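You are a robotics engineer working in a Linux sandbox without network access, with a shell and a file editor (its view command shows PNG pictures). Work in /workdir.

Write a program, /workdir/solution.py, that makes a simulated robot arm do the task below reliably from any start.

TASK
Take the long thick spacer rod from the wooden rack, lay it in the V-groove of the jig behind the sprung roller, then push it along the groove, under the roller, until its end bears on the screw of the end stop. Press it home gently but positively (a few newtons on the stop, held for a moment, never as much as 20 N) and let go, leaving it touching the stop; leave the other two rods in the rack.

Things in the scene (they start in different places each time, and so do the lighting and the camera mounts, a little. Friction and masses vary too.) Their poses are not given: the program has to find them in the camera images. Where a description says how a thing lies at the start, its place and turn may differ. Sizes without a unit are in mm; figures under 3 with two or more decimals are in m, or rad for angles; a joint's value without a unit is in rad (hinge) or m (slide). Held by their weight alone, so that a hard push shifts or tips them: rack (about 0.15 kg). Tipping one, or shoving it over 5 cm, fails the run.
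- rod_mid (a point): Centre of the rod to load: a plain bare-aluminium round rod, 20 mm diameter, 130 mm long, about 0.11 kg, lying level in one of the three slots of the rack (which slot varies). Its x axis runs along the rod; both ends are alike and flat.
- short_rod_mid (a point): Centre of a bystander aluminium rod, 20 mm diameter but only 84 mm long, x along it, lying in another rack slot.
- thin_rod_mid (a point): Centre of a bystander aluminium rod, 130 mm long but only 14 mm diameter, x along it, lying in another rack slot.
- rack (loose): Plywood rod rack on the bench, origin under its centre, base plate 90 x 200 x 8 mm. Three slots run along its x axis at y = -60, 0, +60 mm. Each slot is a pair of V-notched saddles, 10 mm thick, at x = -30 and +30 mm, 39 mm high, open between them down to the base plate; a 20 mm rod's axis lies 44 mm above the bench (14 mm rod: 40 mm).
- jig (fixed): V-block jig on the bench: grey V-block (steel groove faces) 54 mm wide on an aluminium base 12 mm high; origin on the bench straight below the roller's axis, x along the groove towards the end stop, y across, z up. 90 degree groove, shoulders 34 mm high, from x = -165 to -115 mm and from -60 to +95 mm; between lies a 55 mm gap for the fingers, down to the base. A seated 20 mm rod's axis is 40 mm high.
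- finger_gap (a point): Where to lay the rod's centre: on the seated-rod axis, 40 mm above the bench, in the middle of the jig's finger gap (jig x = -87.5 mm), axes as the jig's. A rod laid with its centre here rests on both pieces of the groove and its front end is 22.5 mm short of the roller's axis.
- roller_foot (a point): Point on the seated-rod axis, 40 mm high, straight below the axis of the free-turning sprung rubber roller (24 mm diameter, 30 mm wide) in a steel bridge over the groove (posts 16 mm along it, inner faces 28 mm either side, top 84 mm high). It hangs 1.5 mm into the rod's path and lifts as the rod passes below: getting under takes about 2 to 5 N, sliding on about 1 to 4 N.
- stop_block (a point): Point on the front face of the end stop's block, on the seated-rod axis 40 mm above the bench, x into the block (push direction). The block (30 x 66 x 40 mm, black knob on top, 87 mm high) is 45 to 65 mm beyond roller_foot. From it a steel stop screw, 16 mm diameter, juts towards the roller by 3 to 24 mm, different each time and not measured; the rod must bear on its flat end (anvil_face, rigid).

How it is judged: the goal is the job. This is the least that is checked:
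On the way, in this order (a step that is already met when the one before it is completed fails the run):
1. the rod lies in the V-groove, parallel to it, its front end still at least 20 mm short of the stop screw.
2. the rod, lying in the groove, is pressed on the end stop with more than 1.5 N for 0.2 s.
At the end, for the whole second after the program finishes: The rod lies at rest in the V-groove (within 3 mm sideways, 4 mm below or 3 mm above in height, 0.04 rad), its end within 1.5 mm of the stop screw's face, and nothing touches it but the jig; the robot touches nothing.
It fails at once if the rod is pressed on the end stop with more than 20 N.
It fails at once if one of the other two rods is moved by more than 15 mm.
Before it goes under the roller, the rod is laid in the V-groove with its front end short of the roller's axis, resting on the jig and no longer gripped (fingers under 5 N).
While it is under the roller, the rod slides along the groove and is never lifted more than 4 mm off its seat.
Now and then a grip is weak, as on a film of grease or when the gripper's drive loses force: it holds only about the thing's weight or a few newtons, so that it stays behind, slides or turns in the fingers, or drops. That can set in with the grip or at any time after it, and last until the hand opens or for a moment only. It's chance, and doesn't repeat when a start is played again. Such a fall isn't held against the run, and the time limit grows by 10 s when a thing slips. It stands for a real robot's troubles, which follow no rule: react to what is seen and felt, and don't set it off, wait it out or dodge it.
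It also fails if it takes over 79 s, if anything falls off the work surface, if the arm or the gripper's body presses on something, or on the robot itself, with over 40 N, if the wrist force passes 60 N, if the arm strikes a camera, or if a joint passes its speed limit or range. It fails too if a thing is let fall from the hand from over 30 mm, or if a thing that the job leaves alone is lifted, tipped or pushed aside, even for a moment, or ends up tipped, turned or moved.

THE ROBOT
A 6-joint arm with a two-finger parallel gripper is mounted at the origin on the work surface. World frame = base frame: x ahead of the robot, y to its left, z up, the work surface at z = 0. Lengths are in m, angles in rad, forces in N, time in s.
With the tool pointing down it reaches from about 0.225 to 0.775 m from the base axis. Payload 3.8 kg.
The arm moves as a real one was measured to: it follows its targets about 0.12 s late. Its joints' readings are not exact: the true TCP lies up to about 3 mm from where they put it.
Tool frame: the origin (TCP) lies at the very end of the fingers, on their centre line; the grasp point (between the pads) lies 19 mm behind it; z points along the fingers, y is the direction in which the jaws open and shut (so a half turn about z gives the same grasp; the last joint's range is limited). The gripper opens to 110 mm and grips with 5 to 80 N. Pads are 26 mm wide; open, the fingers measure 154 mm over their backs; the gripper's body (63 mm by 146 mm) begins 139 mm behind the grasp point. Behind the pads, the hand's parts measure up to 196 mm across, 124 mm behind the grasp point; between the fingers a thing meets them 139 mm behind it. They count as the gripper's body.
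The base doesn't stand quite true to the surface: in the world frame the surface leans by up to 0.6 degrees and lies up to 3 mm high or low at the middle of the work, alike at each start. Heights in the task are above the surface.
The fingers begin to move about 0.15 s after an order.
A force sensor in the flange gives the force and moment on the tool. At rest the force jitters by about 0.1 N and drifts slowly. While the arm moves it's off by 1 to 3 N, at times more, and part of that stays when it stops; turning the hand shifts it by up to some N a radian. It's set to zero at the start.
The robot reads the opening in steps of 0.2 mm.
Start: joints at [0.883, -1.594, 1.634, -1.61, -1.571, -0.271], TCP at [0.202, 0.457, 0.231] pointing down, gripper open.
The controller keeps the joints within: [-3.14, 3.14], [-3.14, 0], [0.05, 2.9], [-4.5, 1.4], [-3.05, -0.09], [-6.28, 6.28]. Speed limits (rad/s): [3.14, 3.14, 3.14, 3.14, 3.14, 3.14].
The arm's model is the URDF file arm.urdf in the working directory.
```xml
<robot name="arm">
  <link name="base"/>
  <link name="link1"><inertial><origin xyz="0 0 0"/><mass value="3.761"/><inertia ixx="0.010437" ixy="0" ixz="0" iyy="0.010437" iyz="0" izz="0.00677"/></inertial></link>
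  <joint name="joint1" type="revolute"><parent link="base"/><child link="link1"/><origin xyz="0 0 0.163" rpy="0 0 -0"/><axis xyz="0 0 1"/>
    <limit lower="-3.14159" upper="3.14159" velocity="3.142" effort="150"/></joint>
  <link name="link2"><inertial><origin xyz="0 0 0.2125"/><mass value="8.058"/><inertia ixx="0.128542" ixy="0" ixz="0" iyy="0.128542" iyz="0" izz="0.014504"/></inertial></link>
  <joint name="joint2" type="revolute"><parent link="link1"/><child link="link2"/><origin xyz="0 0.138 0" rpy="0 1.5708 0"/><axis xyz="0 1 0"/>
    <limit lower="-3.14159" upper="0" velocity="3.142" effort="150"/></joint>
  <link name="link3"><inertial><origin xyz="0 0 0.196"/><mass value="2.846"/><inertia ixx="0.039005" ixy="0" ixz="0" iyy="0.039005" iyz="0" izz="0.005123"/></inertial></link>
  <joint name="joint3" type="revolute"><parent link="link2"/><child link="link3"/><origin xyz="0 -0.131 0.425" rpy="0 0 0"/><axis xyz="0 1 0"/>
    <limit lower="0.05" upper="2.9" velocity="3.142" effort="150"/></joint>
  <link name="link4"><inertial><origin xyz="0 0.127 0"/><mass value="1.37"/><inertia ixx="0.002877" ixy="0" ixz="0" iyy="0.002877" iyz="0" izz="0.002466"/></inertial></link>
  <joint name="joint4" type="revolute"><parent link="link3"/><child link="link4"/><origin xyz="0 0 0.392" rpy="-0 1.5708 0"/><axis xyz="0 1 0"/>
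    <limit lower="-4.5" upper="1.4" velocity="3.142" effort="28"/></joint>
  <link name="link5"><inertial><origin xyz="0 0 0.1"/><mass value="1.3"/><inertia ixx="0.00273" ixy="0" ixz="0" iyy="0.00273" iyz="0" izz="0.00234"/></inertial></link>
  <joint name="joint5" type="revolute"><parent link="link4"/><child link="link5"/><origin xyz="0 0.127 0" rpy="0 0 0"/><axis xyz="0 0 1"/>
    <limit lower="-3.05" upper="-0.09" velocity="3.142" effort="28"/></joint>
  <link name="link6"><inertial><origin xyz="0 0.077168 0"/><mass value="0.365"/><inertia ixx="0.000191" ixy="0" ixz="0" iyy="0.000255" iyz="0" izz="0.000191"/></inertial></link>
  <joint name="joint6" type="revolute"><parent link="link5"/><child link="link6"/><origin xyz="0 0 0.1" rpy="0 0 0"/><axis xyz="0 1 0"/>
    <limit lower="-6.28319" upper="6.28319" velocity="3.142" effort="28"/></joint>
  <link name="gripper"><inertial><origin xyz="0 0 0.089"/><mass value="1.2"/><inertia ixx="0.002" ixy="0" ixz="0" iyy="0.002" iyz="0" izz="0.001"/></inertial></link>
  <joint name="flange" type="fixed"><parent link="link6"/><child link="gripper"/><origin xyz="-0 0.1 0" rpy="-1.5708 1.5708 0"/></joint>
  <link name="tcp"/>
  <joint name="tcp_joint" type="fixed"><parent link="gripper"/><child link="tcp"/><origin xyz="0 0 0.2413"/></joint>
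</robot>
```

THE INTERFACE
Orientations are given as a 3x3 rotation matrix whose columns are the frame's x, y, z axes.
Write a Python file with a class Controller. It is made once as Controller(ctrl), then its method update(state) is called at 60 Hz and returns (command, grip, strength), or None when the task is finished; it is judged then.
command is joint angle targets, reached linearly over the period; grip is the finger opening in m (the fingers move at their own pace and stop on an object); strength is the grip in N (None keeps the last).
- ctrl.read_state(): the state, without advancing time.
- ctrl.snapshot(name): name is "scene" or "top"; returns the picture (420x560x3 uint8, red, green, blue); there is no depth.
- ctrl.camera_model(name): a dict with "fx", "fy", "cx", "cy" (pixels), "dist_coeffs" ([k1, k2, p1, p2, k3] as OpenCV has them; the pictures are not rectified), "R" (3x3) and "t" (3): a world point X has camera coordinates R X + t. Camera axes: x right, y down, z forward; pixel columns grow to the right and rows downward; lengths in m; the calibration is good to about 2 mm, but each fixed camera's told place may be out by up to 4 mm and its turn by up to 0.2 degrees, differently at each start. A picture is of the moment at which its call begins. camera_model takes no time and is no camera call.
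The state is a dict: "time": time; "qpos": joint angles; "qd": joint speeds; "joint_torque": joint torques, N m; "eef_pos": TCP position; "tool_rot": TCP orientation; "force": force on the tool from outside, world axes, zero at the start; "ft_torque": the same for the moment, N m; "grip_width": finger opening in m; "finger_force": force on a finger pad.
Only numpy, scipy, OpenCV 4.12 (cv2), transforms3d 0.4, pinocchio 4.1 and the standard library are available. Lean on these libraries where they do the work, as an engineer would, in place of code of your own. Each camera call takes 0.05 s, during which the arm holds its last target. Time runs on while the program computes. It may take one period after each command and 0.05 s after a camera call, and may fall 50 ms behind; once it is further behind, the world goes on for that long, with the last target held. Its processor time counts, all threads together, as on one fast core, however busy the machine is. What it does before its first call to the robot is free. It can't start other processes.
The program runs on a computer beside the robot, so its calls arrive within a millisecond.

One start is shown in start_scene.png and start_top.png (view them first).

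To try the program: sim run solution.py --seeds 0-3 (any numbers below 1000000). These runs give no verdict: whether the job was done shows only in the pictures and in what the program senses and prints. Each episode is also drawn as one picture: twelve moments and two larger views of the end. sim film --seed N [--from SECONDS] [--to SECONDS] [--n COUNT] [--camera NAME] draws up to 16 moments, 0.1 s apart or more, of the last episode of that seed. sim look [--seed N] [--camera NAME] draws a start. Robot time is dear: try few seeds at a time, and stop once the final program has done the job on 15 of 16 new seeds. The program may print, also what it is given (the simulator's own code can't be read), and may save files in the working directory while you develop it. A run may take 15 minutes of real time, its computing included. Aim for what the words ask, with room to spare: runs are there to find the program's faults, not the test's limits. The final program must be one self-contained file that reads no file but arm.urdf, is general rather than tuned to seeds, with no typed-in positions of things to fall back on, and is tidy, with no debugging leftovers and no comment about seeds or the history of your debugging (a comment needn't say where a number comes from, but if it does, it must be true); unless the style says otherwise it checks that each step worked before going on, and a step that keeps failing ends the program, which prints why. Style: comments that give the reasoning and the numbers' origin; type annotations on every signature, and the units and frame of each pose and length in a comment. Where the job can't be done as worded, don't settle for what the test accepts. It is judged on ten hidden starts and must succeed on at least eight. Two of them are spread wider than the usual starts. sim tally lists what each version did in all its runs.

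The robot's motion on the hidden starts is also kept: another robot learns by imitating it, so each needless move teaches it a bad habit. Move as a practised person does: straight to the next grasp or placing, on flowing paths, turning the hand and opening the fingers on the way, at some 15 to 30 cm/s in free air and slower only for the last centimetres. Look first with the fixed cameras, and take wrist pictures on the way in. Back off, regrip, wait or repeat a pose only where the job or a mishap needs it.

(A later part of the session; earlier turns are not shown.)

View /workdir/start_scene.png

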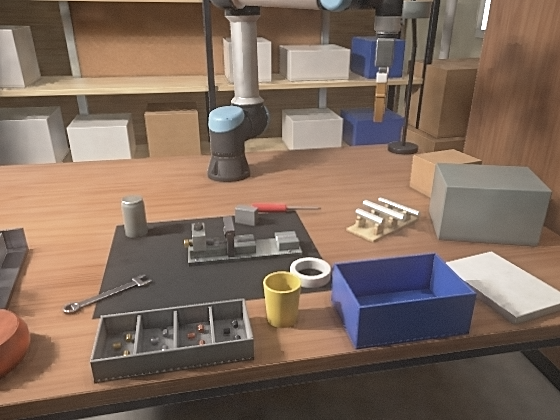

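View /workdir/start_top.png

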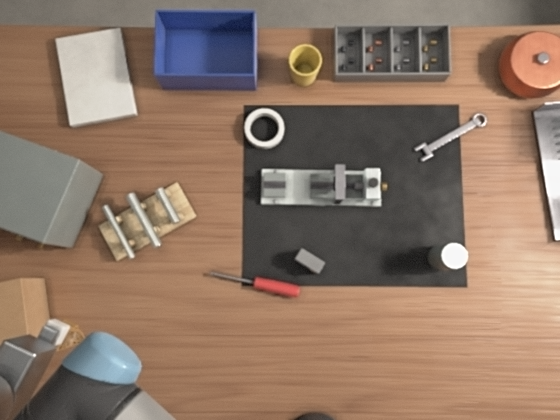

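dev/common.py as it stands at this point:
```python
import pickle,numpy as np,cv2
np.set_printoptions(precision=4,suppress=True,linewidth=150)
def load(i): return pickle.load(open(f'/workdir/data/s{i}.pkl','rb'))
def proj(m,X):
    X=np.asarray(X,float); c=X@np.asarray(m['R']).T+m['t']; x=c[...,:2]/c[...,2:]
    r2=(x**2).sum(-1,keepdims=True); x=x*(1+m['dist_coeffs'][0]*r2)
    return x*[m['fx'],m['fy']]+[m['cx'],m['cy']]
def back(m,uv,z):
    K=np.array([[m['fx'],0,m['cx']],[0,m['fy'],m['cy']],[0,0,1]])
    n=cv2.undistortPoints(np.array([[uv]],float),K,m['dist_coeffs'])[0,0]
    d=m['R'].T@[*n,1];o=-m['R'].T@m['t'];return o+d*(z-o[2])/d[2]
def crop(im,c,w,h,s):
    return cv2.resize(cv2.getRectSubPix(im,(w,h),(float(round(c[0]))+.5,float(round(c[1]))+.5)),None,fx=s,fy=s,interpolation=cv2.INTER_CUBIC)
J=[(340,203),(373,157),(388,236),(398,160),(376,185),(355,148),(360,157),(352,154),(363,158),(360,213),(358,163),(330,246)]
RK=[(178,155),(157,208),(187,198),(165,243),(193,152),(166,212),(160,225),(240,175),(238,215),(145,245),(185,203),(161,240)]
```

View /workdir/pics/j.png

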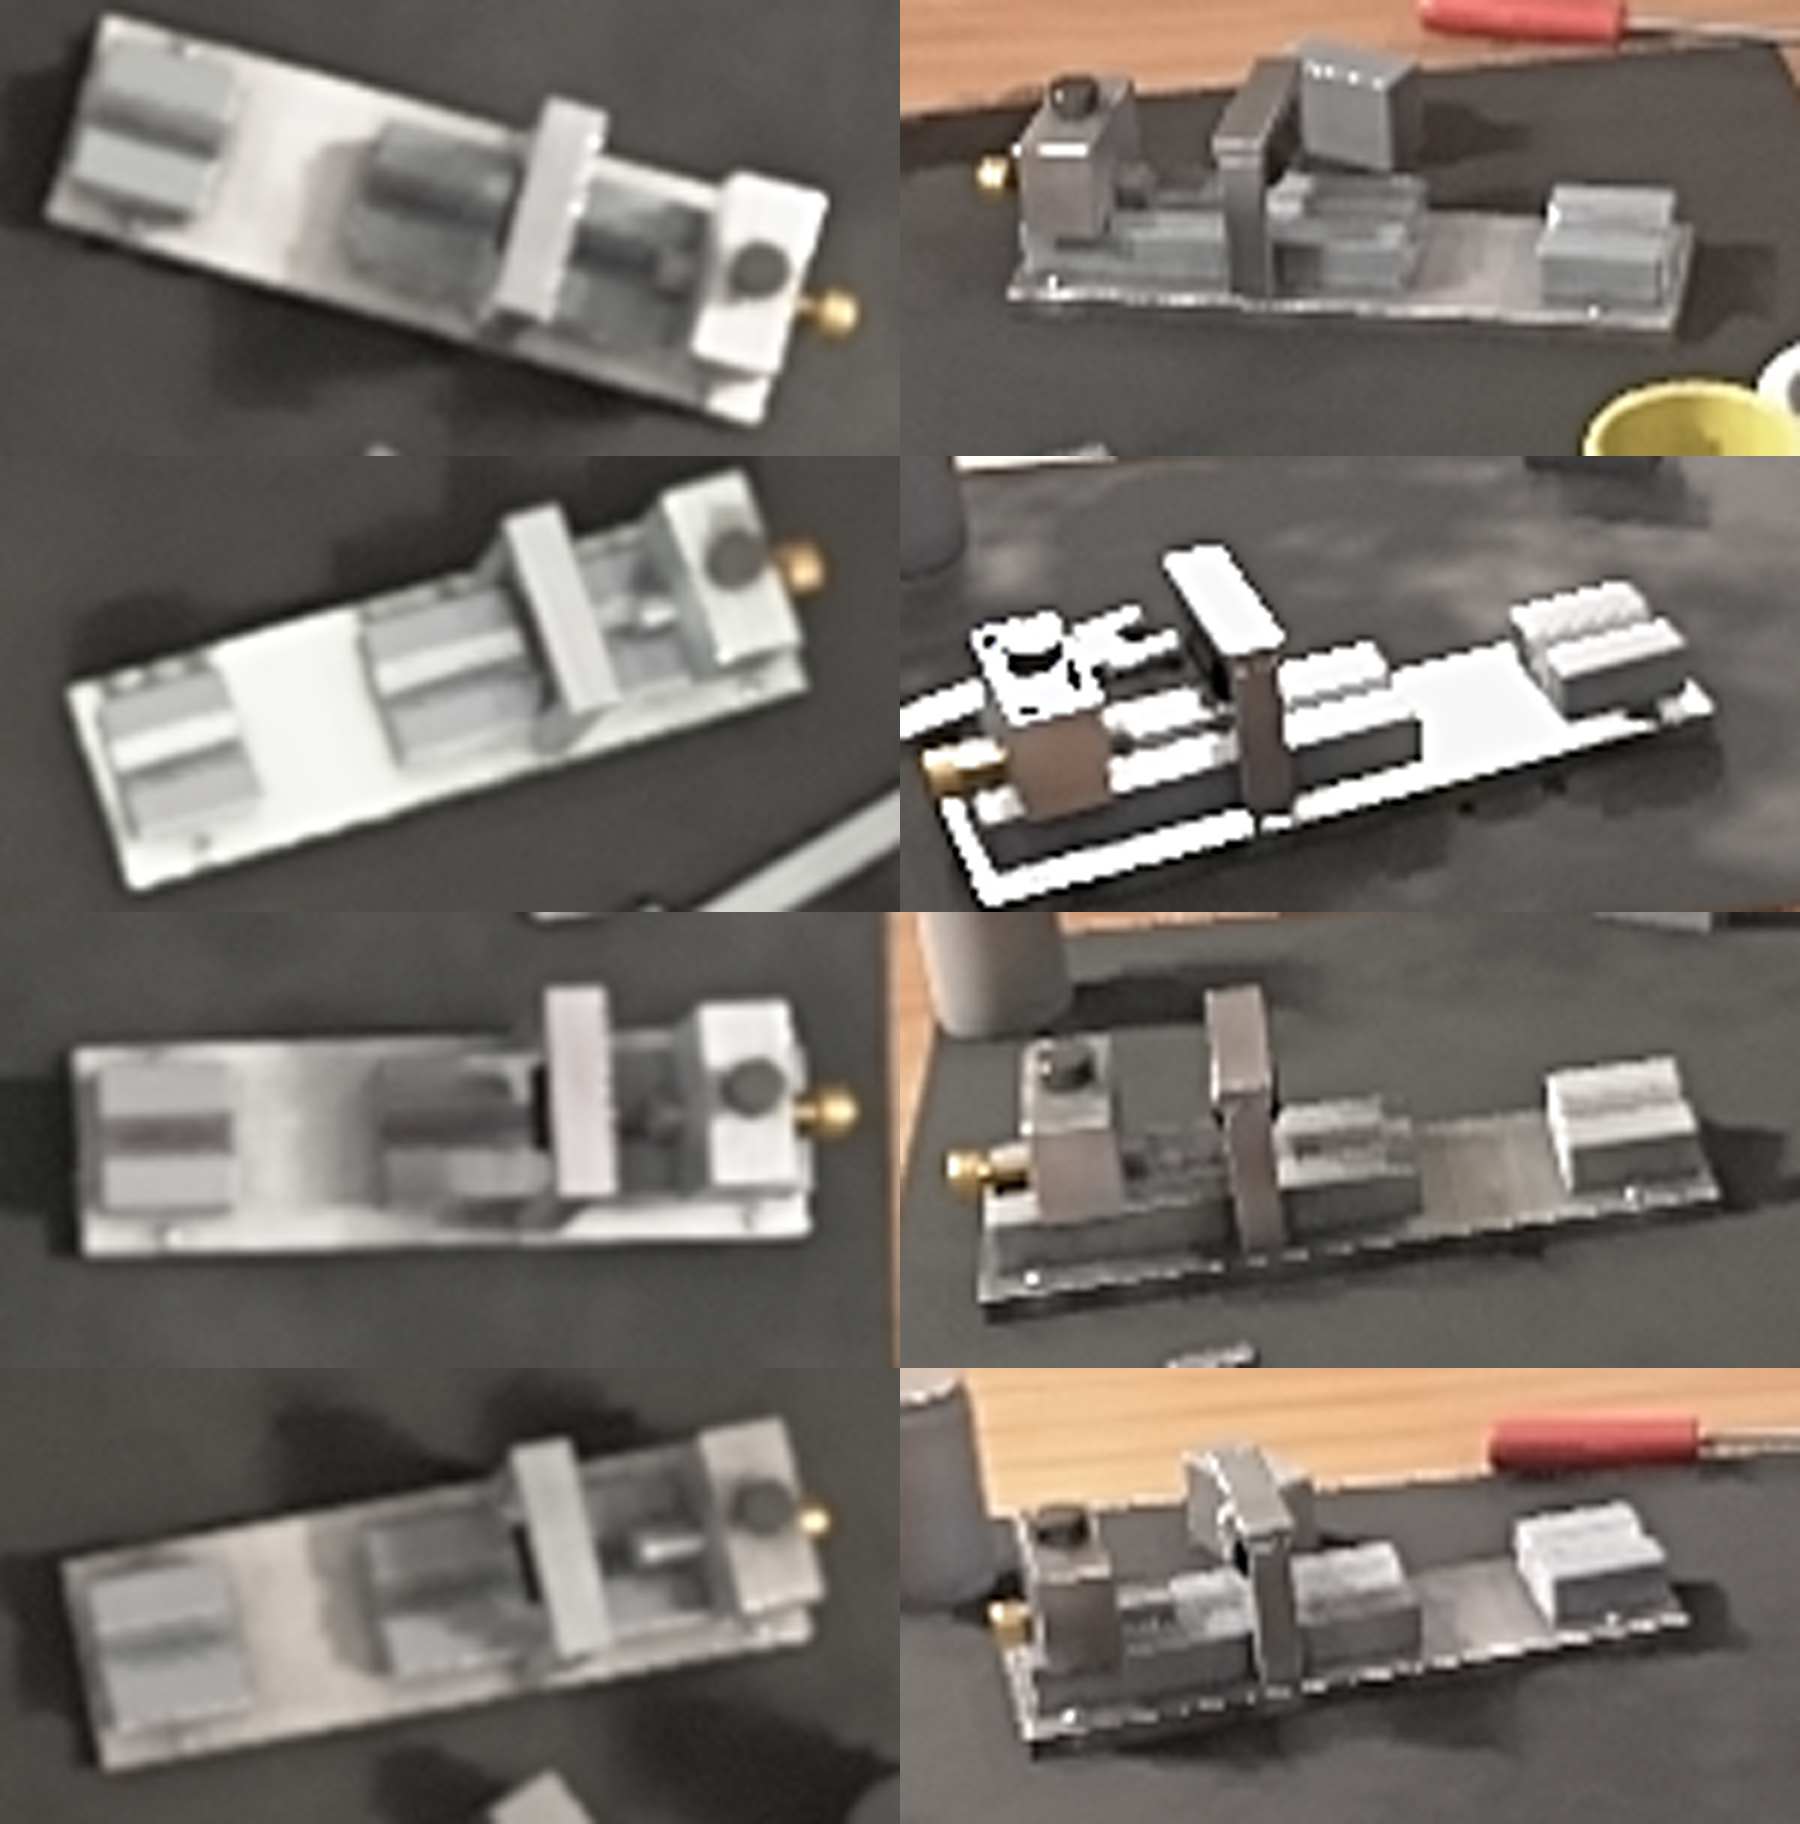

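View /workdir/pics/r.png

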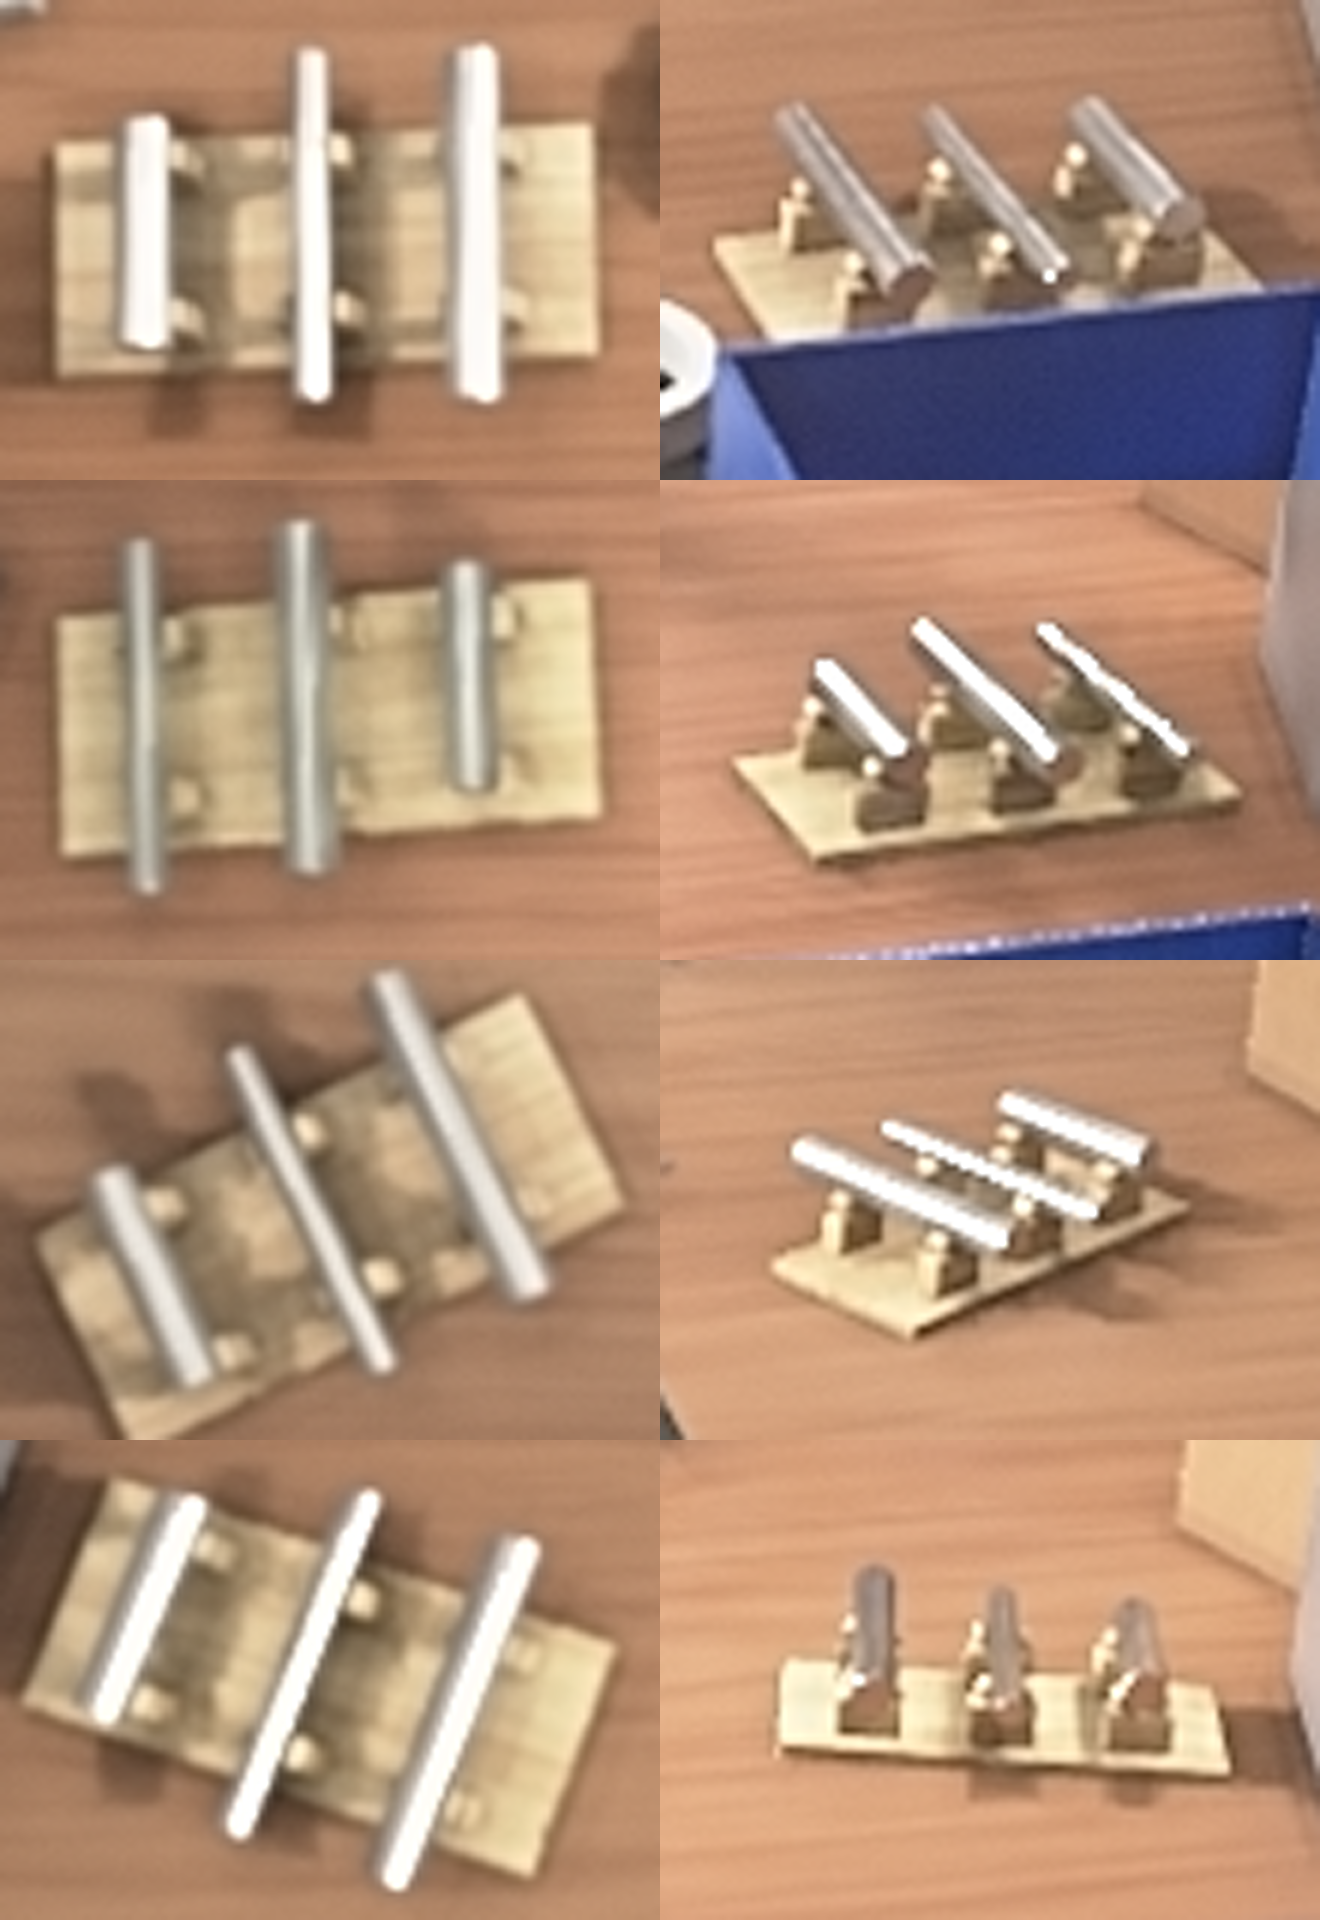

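```bash
cd /workdir; cat > dev/dims.py <<'E'
from common import *
from scipy.optimize import minimize
from scipy.ndimage import map_coordinates as mc
def Rz(a): c,s=np.cos(a),np.sin(a);return np.array([[c,-s,0],[s,c,0],[0,0,1]])
def rect(x0,x1,y0,y1,z,n=40):
    t=np.linspace(.05,.95,n);P=[];N=[]
    for a,b,nn in(((x0,y0),(x1,y0),(0,1)),((x0,y1),(x1,y1),(0,-1)),((x0,y0),(x0,y1),(1,0)),((x1,y0),(x1,y1),(-1,0))):
        P.append(np.c_[np.outer(1-t,a)+np.outer(t,b),np.full(n,z)]);N.append(np.tile([*nn,0],(n,1)))
    return np.vstack(P),np.vstack(N)
acc={z:[] for z in(12,34,74,84)};side={y:[] for y in (27,33,40)}
for i in range(12):
    d=load(i);im=np.mean(d['top'],0).astype(np.float32);g=im.mean(2);m=d['top_m']
    c=back(m,J[i],.02)*1000
    def sc(p,P,N,w):
        f=lambda Q:mc(g,proj(m,(Q@Rz(p[2]/100).T+[p[0],p[1],0])/1000).T[::-1],order=1)
        return -np.mean(f(P+N*w)-f(P-N*w))
    P,N=rect(-171,101,-41,41,12)
    best=min((minimize(sc,[c[0]+35*np.cos(a),c[1]+35*np.sin(a),a*100],args=(P,N,7),method='Powell') for a in(-1.85,-1.57,-1.3)),key=lambda r:r.fun)
    r=minimize(lambda p:sc(p,*rect(-35-p[3],-35+p[3],-p[4],p[4],12),1.5),[*best.x,136,41],method='Nelder-Mead',options=dict(initial_simplex=np.array([*best.x,136,41])+np.vstack([np.zeros(5),2*np.eye(5)])));p=r.x
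    b=minimize(lambda q:sc(p,*rect(*q,84),1.5),[-11,11,-40,40],method='Nelder-Mead').x
    print(i,p,b)
    X,Y=np.meshgrid(np.arange(-190,130,1/3),np.arange(55,-55,-1/3))
    for z in acc:
        uv=proj(m,(np.dstack([X,Y,X*0+z])@Rz(p[2]/100).T+[p[0],p[1],0])/1000).astype(np.float32)
        acc[z].append(cv2.remap(im,uv,None,cv2.INTER_CUBIC))
o=[]
for z in acc:
    a=np.clip(np.mean(acc[z],0),0,255).astype(np.uint8)
    for x in range(-180,130,10):
        for y in range(-50,51,10): cv2.circle(a,((x+190)*3,(55-y)*3),2 if x%50==0 and y==0 else 1,(255,0,0),-1)
    o.append(a)
cv2.imwrite('../pics/avg.png',np.vstack(o)[...,::-1])
E
cd dev; python3 dims.py
```

View /workdir/pics/avg.png

```text
0 [ 525.6144  -93.6379 -186.8181  136.7677   40.6337] [-10.5515  10.5071 -37.7589  38.5165]
1 [ 642.5256 -167.5174 -129.8476  136.4682   41.171 ] [-11.5536   8.1066 -38.1527  37.8176]
2 [ 459.6273 -207.0472 -181.6839  139.4869   40.6879] [-12.6424   8.3217 -38.1871  38.7025]
3 [ 618.9235 -202.9859 -152.3873  136.0202   40.3974] [ -9.9623  10.6015 -37.6156  37.757 ]
4 [ 573.9824 -162.8991 -182.8917  135.8274   40.3487] [-10.0484  10.5841 -37.7709  38.0547]
5 [ 641.2189 -135.9778 -170.7438  135.2684   40.5302] [ -9.7376  10.4924 -37.7058  38.4462]
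6 [ 641.8766 -145.3863 -164.1479  140.817    40.4262] [-15.3285   5.202  -38.4821  37.8378]
7 [ 643.6686 -101.4473 -173.2254  135.5369   40.5588] [ -9.504   11.5273 -38.3315  37.6845]
8 [ 648.2647 -165.5656 -140.2141  138.1382   40.3699] [-21.4274  -0.6341 -38.2063  37.7933]
9 [ 517.5775 -140.9879 -140.6308  139.553    40.9347] [-13.3026   7.0819 -37.7494  38.33  ]
10 [ 602.7743 -146.4306 -178.2518  135.3429   40.3579] [ -9.3716  11.7472 -38.0612  37.7288]
11 [ 422.9222  -54.2302 -184.9047  135.6361   40.5777] [ -9.6624  11.6285 -37.7701  38.1029]
```

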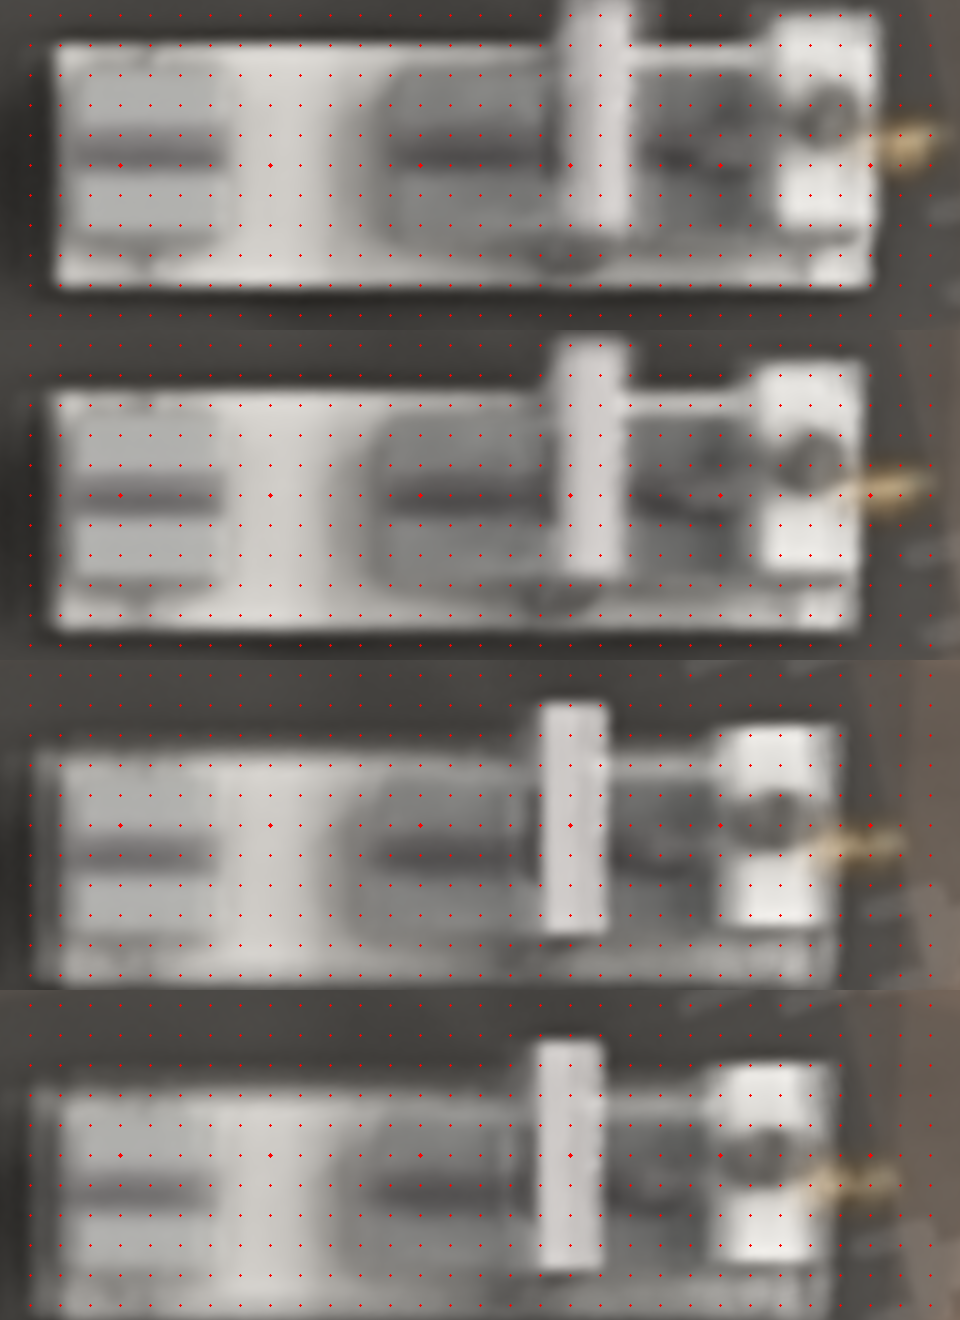

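```bash
cd /workdir; cat > dev/v.py <<'E'
from __future__ import annotations
import itertools
from dataclasses import dataclass
import cv2, numpy as np
from scipy.optimize import minimize
from scipy.spatial.transform import Rotation
MM=1e-3
UP=np.array([0,0,1.])
def unit(v): return v/np.linalg.norm(v,axis=-1,keepdims=True)
def rot_z(a):
    c,s=np.cos(a),np.sin(a);return np.array([[c,-s,0],[s,c,0],[0,0,1.]])
def place(pose,pts): return np.asarray(pts)@rot_z(pose[2]).T+[pose[0],pose[1],0]
class View:
    def __init__(s,img,m):
        s.img=img;s.R=np.asarray(m['R']);s.t=np.asarray(m['t']);s.eye=-s.R.T@s.t
        s.K=np.array([[m['fx'],0,m['cx']],[0,m['fy'],m['cy']],[0,0,1]]);s.dist=np.asarray(m['dist_coeffs'],float)
        r,g,b=cv2.split(np.log(cv2.GaussianBlur(img.astype(np.float32),(0,0),.6)+60))
        s.feat=cv2.merge([(r+g+b)/3,3*(r-g),3*(g-b)])
    def project(s,X):
        c=X@s.R.T+s.t;x=c[...,:2]/c[...,2:];r2=(x*x).sum(-1,keepdims=True)
        k1,k2,_,_,k3=s.dist
        return x*(1+r2*(k1+r2*(k2+r2*k3)))*np.diag(s.K)[:2]+s.K[:2,2]
    def sample(s,uv):
        m=uv.reshape(-1,uv.shape[-2],2).astype(np.float32)
        return cv2.remap(s.feat,m,None,cv2.INTER_LINEAR,borderMode=cv2.BORDER_REPLICATE).reshape(*uv.shape[:-1],3)
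    def contrast(s,P,T,shift=0,reach=.8,ch=slice(None)):
        uv=s.project(P);n=unit(s.project(P+MM*T)-uv)[...,::-1]*[reach,-reach]
        d=np.linalg.norm((s.sample(uv+shift+n)-s.sample(uv+shift-n))[...,ch],axis=-1)
        return d/(d+.2)
def line(a,b,step=3*MM):
    a,b=np.array(a,float),np.array(b,float);n=max(2,round(np.linalg.norm(b-a)/step))
    return np.hstack([a+np.outer((np.arange(n)+.5)/n,b-a),np.tile(unit(b-a),(n,1))])
def rim(box):
    (x0,y0,_),(x1,y1,z)=box;c=[(x0,y0,z),(x1,y0,z),(x1,y1,z),(x0,y1,z)]
    return np.vstack([line(c[i-1],c[i]) for i in range(4)])
def wire(box):
    lo,hi=box
    return np.vstack([rim(box),rim((hi,lo))]+[line((x,y,lo[2]),(x,y,hi[2])) for x in box[:,0] for y in box[:,1]])
def visible(E,boxes,eye):
    p=E[:,None,:3];d=eye-p
    a,b=(boxes[:,0]+.2*MM-p)/d,(boxes[:,1]-.2*MM-p)/d
    return ~(np.maximum(np.minimum(a,b).max(-1),0)<np.maximum(a,b).min(-1)).any(1)
JB=np.array([[(-170,-40,0),(100,40,12)],[(-165,-27,12),(-115,27,34)],[(-60,-27,12),(95,27,34)],[(-10,-38,76),(10,38,84)],[(-8,28,12),(8,38,76)],[(-8,-38,12),(8,-28,76)],[(45,-33,34),(95,33,74)]])*MM
GR=np.vstack([line((a*MM,y*MM,.034),(b*MM,y*MM,.034)) for a,b in((-165,-115),(-60,-12)) for y in(-8.1,8.1)])
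JE=np.vstack([wire(b) for b in JB[:6]]+[GR])
JT=np.vstack([rim(b) for b in JB[:4]]+[GR])
PLATE=np.array([(-45,-100,0),(45,100,8)])*MM
SL=np.array([-60,0,60])*MM
RB=np.array([PLATE]+[[(-.075,y-.011,.033),(.075,y+.011,.054)] for y in SL]+[[(x-.005,y-.016,.008),(x+.005,y+.016,.039)] for y in SL for x in(-.03,.03)])
RS=np.vstack([line((-.04,y+e,.044),(.04,y+e,.044)) for y in SL for e in(-.009,.009)])
CELL=4*MM
def search(v,E,yaws,n=4):
    xs,ys=np.arange(.1,.9,CELL),np.arange(-.6,.65,CELL)
    X,Y=np.meshgrid(xs,ys);hs,layer=np.unique(E[:,2].round(4),return_inverse=True);maps=[]
    for z in hs:
        f=v.sample(v.project(np.dstack([X,Y,np.full_like(X,z)])))
        gx,gy=cv2.Sobel(f,-1,1,0,scale=.25),cv2.Sobel(f,-1,0,1,scale=.25)
        xx,yy,xy=[np.einsum('ijk,ijk->ij',a,b) for a,b in((gx,gx),(gy,gy),(gx,gy))]
        maps.append(np.dstack([yy-xx,-2*xy])/(xx+yy+.15**2)[...,None])
    half=int(np.linalg.norm(E[:,:2],axis=1).max()/CELL)+2;found=[]
    maps=np.pad(np.array(maps),((0,0),(half,half),(half,half),(0,0)))
    cross=np.abs(E[:,4])>.5
    for yaw in yaws:
        al=maps@np.float32([np.cos(2*yaw),np.sin(2*yaw)]);sc=np.zeros(X.shape,np.float32)
        for k,c,(i,j) in zip(layer,cross,np.round(place((0,0,yaw),E[:,:3])[:,:2]/CELL).astype(int)+half):
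            (np.subtract if c else np.add)(sc,al[k,j:j+len(ys),i:i+len(xs)],out=sc)
        b=sc.argmax();found.append((sc.flat[b]/len(E),X.flat[b],Y.flat[b],yaw))
    return np.array(sorted(found,reverse=True))
def climb(f,x0,steps):
    r=minimize(lambda u:-f(x0+u*steps),np.zeros(len(x0)),method='Nelder-Mead',options=dict(initial_simplex=np.vstack([np.zeros(len(x0)),np.eye(len(x0))]),xatol=.03,fatol=1e-3,maxfev=300))
    return x0+r.x*steps,-r.fun
def seen(v,pose,E,B): return E[visible(E,B,(v.eye-[*pose[:2],0])@rot_z(pose[2]))]
def fit(v,pose,E,B):
    E=seen(v,pose,E,B)
    for reach in(2,.8):
        pose,s=climb(lambda p:v.contrast(place(p,E[:,:3]),E[:,3:]@rot_z(p[2]).T,reach=reach).mean(),pose,reach*np.array([2*MM,2*MM,.02]))
    return pose,s
def offset(v,pose,E,B):
    E=seen(v,pose,E,B);P,T=place(pose,E[:,:3]),E[:,3:]@rot_z(pose[2]).T
    g=np.array(list(itertools.product(np.arange(-7,7.1,.5),np.arange(-6,6.1,.5))))
    s=v.contrast(P,T,g[:,None]).mean(1)
    return climb(lambda u:v.contrast(P,T,u).mean(),g[s.argmax()],.4)
def rod_edges(c,a,L,r,eye):
    w=eye-c;side=unit(np.cross(a,w));up=np.cross(side,a)
    sides=np.vstack([line(c-a*L/2+k*r*side,c+a*L/2+k*r*side) for k in(-1,1)])
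    th=np.linspace(-.9,.9,7)[:,None];ends=[]
    for k in(-1,1):
        ends.append(np.hstack([c+k*a*L/2+r*(np.cos(th)*up+np.sin(th)*side),np.cos(th)*side-np.sin(th)*up]))
    return sides,np.vstack(ends)
KINDS=((.13,.01,.044),(.084,.01,.044),(.13,.007,.040))
def rods(v,pose):
    a=rot_z(pose[2])[:,0];S=np.zeros((3,3));O=S.copy();off=np.arange(-20,20.1,.5)*MM;W=S.copy()
    for i,y in enumerate(SL):
        for k,(L,r,z) in enumerate(KINDS):
            sd,en=rod_edges(place(pose,(0,y,z)),a,L,r,v.eye)
            s1=v.contrast(sd[:,:3]+off[:,None,None]*a,sd[:,3:],ch=slice(1,3)).mean(1);s2=v.contrast(en[:,:3]+off[:,None,None]*a,en[:,3:]).mean(1)
            s=s1+s2
            S[i,k]=s.max();O[i,k]=off[s.argmax()];W[i,k]=s1[s.argmax()]
    R=sorted(((sum(S[p[k],k] for k in range(3)),p) for p in itertools.permutations(range(3))),reverse=True)
    p=R[0][1]
    return [place(pose,(O[p[k],k],SL[p[k]],KINDS[k][2])) for k in range(3)],a,R[0][0]-R[1][0],p,O[p[0],0]
E
cat > dev/tv.py <<'E'
from common import *
from v import *
import time
cv2.setNumThreads(1)
rows=[]
def draw(v,c,w,h,uvs):
    c=np.round(c);im=crop(v.img,c,w,h,4)
    for uv in uvs:
        for p in (uv-c-.5+[w/2,h/2])*4-.5: cv2.circle(im,tuple(int(round(x)) for x in p),1,(255,0,0),-1)
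    return im
for i in range(12):
    d=load(i);t0=time.process_time();v=View(d['top'][0],d['top_m']);w=View(d['scene'][0],d['scene_m'])
    c=search(v,np.vstack([rim(JB[k]) for k in(0,1,3)])[::3],np.radians(np.arange(0,360,4)))
    j,js=fit(v,c[0,1:],JT,JB)
    far=lambda c:next((x[0] for x in c if np.hypot(*(x[1:3]-c[0,1:3]))>.03),0)
    c2=search(v,np.vstack([rim(PLATE),RS])[::3],np.radians(np.arange(-90,90,4)))
    r,rs=fit(v,c2[0,1:],rim(PLATE),RB)
    C,a,mg,p,o=rods(v,r)
    oj,sj=offset(w,j,JE,JB);orr,sr=offset(w,r,wire(PLATE),RB)
    print(i,'%.2f'%(time.process_time()-t0),j,np.round([c[0,0],far(c),js],2),r,np.round([c2[0,0],far(c2),rs,mg,o*1e3],2),p,np.round([*oj,sj,*orr,sr],2))
    e=lambda vv,pose,E,B:vv.project(place(pose,seen(vv,pose,E,B)[:,:3]))
    re=lambda vv:vv.project(np.vstack(rod_edges(C[0],a,.13,.01,vv.eye))[:,:3])
    jc=place(j,(-.035,0,.03));rc=place(r,(0,0,.03))
    rows.append(np.hstack([draw(v,v.project(jc),140,76,[e(v,j,JT,JB)]),draw(w,w.project(jc),140,76,[e(w,j,JE,JB)+oj]),draw(v,v.project(rc),104,76,[e(v,r,rim(PLATE),RB),re(v)]),draw(w,w.project(rc),100,76,[e(w,r,wire(PLATE),RB)+orr,re(w)+orr])]))
cv2.imwrite('../pics/a.png',np.vstack(rows[:6])[...,::-1]);cv2.imwrite('../pics/b.png',np.vstack(rows[6:])[...,::-1])
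E
cd dev; OMP_NUM_THREADS=1 python3 tv.py
```

View /workdir/pics/a.png

```text
0 0.46 [ 0.5259 -0.0925  4.4153] [0.6  0.46 0.49] [0.6419 0.2965 0.0355] [ 0.58  0.31  0.58  0.19 -5.  ] (0, 2, 1) [-0.86 -1.52  0.38 -3.15 -6.23  0.59]
1 0.43 [ 0.6416 -0.166   4.9769] [0.56 0.45 0.47] [0.5285 0.3577 0.0567] [0.58 0.37 0.59 0.13 0.  ] (1, 0, 2) [-3.44  3.91  0.54 -1.48  2.11  0.53]
2 0.44 [ 0.4602 -0.2045  4.4654] [0.63 0.49 0.5 ] [0.5418 0.2782 0.0572] [0.55 0.38 0.58 0.13 1.5 ] (1, 2, 0) [ 1.1   1.12  0.38 -0.48 -0.22  0.6 ]
3 0.42 [ 0.6186 -0.2032  4.755 ] [0.6  0.45 0.51] [0.4098 0.349  0.4937] [0.48 0.39 0.54 0.13 0.  ] (0, 2, 1) [0.95 1.97 0.46 0.26 0.98 0.55]
4 0.40 [ 0.5739 -0.1629  4.4534] [0.65 0.5  0.52] [0.6492 0.2895 0.0304] [0.53 0.36 0.53 0.11 1.5 ] (0, 2, 1) [ 0.15  1.43  0.39 -4.61 -8.16  0.56]
5 0.41 [ 0.6411 -0.1361  4.5758] [0.59 0.45 0.48] [0.5051 0.3263 0.0454] [0.56 0.35 0.53 0.14 0.  ] (1, 2, 0) [-1.36  2.21  0.45 -0.39  0.61  0.48]
6 0.43 [ 0.642  -0.1399  4.6375] [0.57 0.38 0.49] [ 0.4895  0.3339 -0.174 ] [0.55 0.37 0.52 0.13 4.  ] (0, 1, 2) [-0.03  2.32  0.43  0.55  1.5   0.42]
7 0.43 [ 0.6433 -0.1018  4.5439] [0.66 0.46 0.52] [ 0.5862  0.1849 -0.3824] [ 0.54  0.4   0.56  0.15 -2.5 ] (2, 0, 1) [ 1.06  0.45  0.42  1.7  -0.17  0.54]
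8 0.41 [ 0.646  -0.1543  4.878 ] [0.56 0.42 0.47] [ 0.5027  0.1544 -0.4342] [ 0.58  0.38  0.6   0.19 -2.  ] (0, 1, 2) [1.19 3.45 0.43 0.92 2.6  0.51]
9 0.42 [ 0.5163 -0.1375  4.8734] [0.61 0.46 0.45] [ 0.4556  0.3809 -0.3527] [0.57 0.4  0.58 0.1  2.5 ] (0, 2, 1) [ 0.12  0.67  0.44 -0.86 -1.25  0.6 ]
10 0.38 [ 0.6021 -0.1472  4.4941] [0.6  0.44 0.49] [0.5027 0.2772 0.0409] [0.55 0.38 0.51 0.11 2.5 ] (2, 1, 0) [1.92 1.85 0.38 1.64 0.92 0.55]
11 0.39 [ 0.4224 -0.0546  4.4287] [0.59 0.44 0.46] [0.4506 0.3566 0.2704] [0.53 0.38 0.55 0.16 0.5 ] (1, 0, 2) [-0.82  1.54  0.47 -0.87  0.94  0.52]
```

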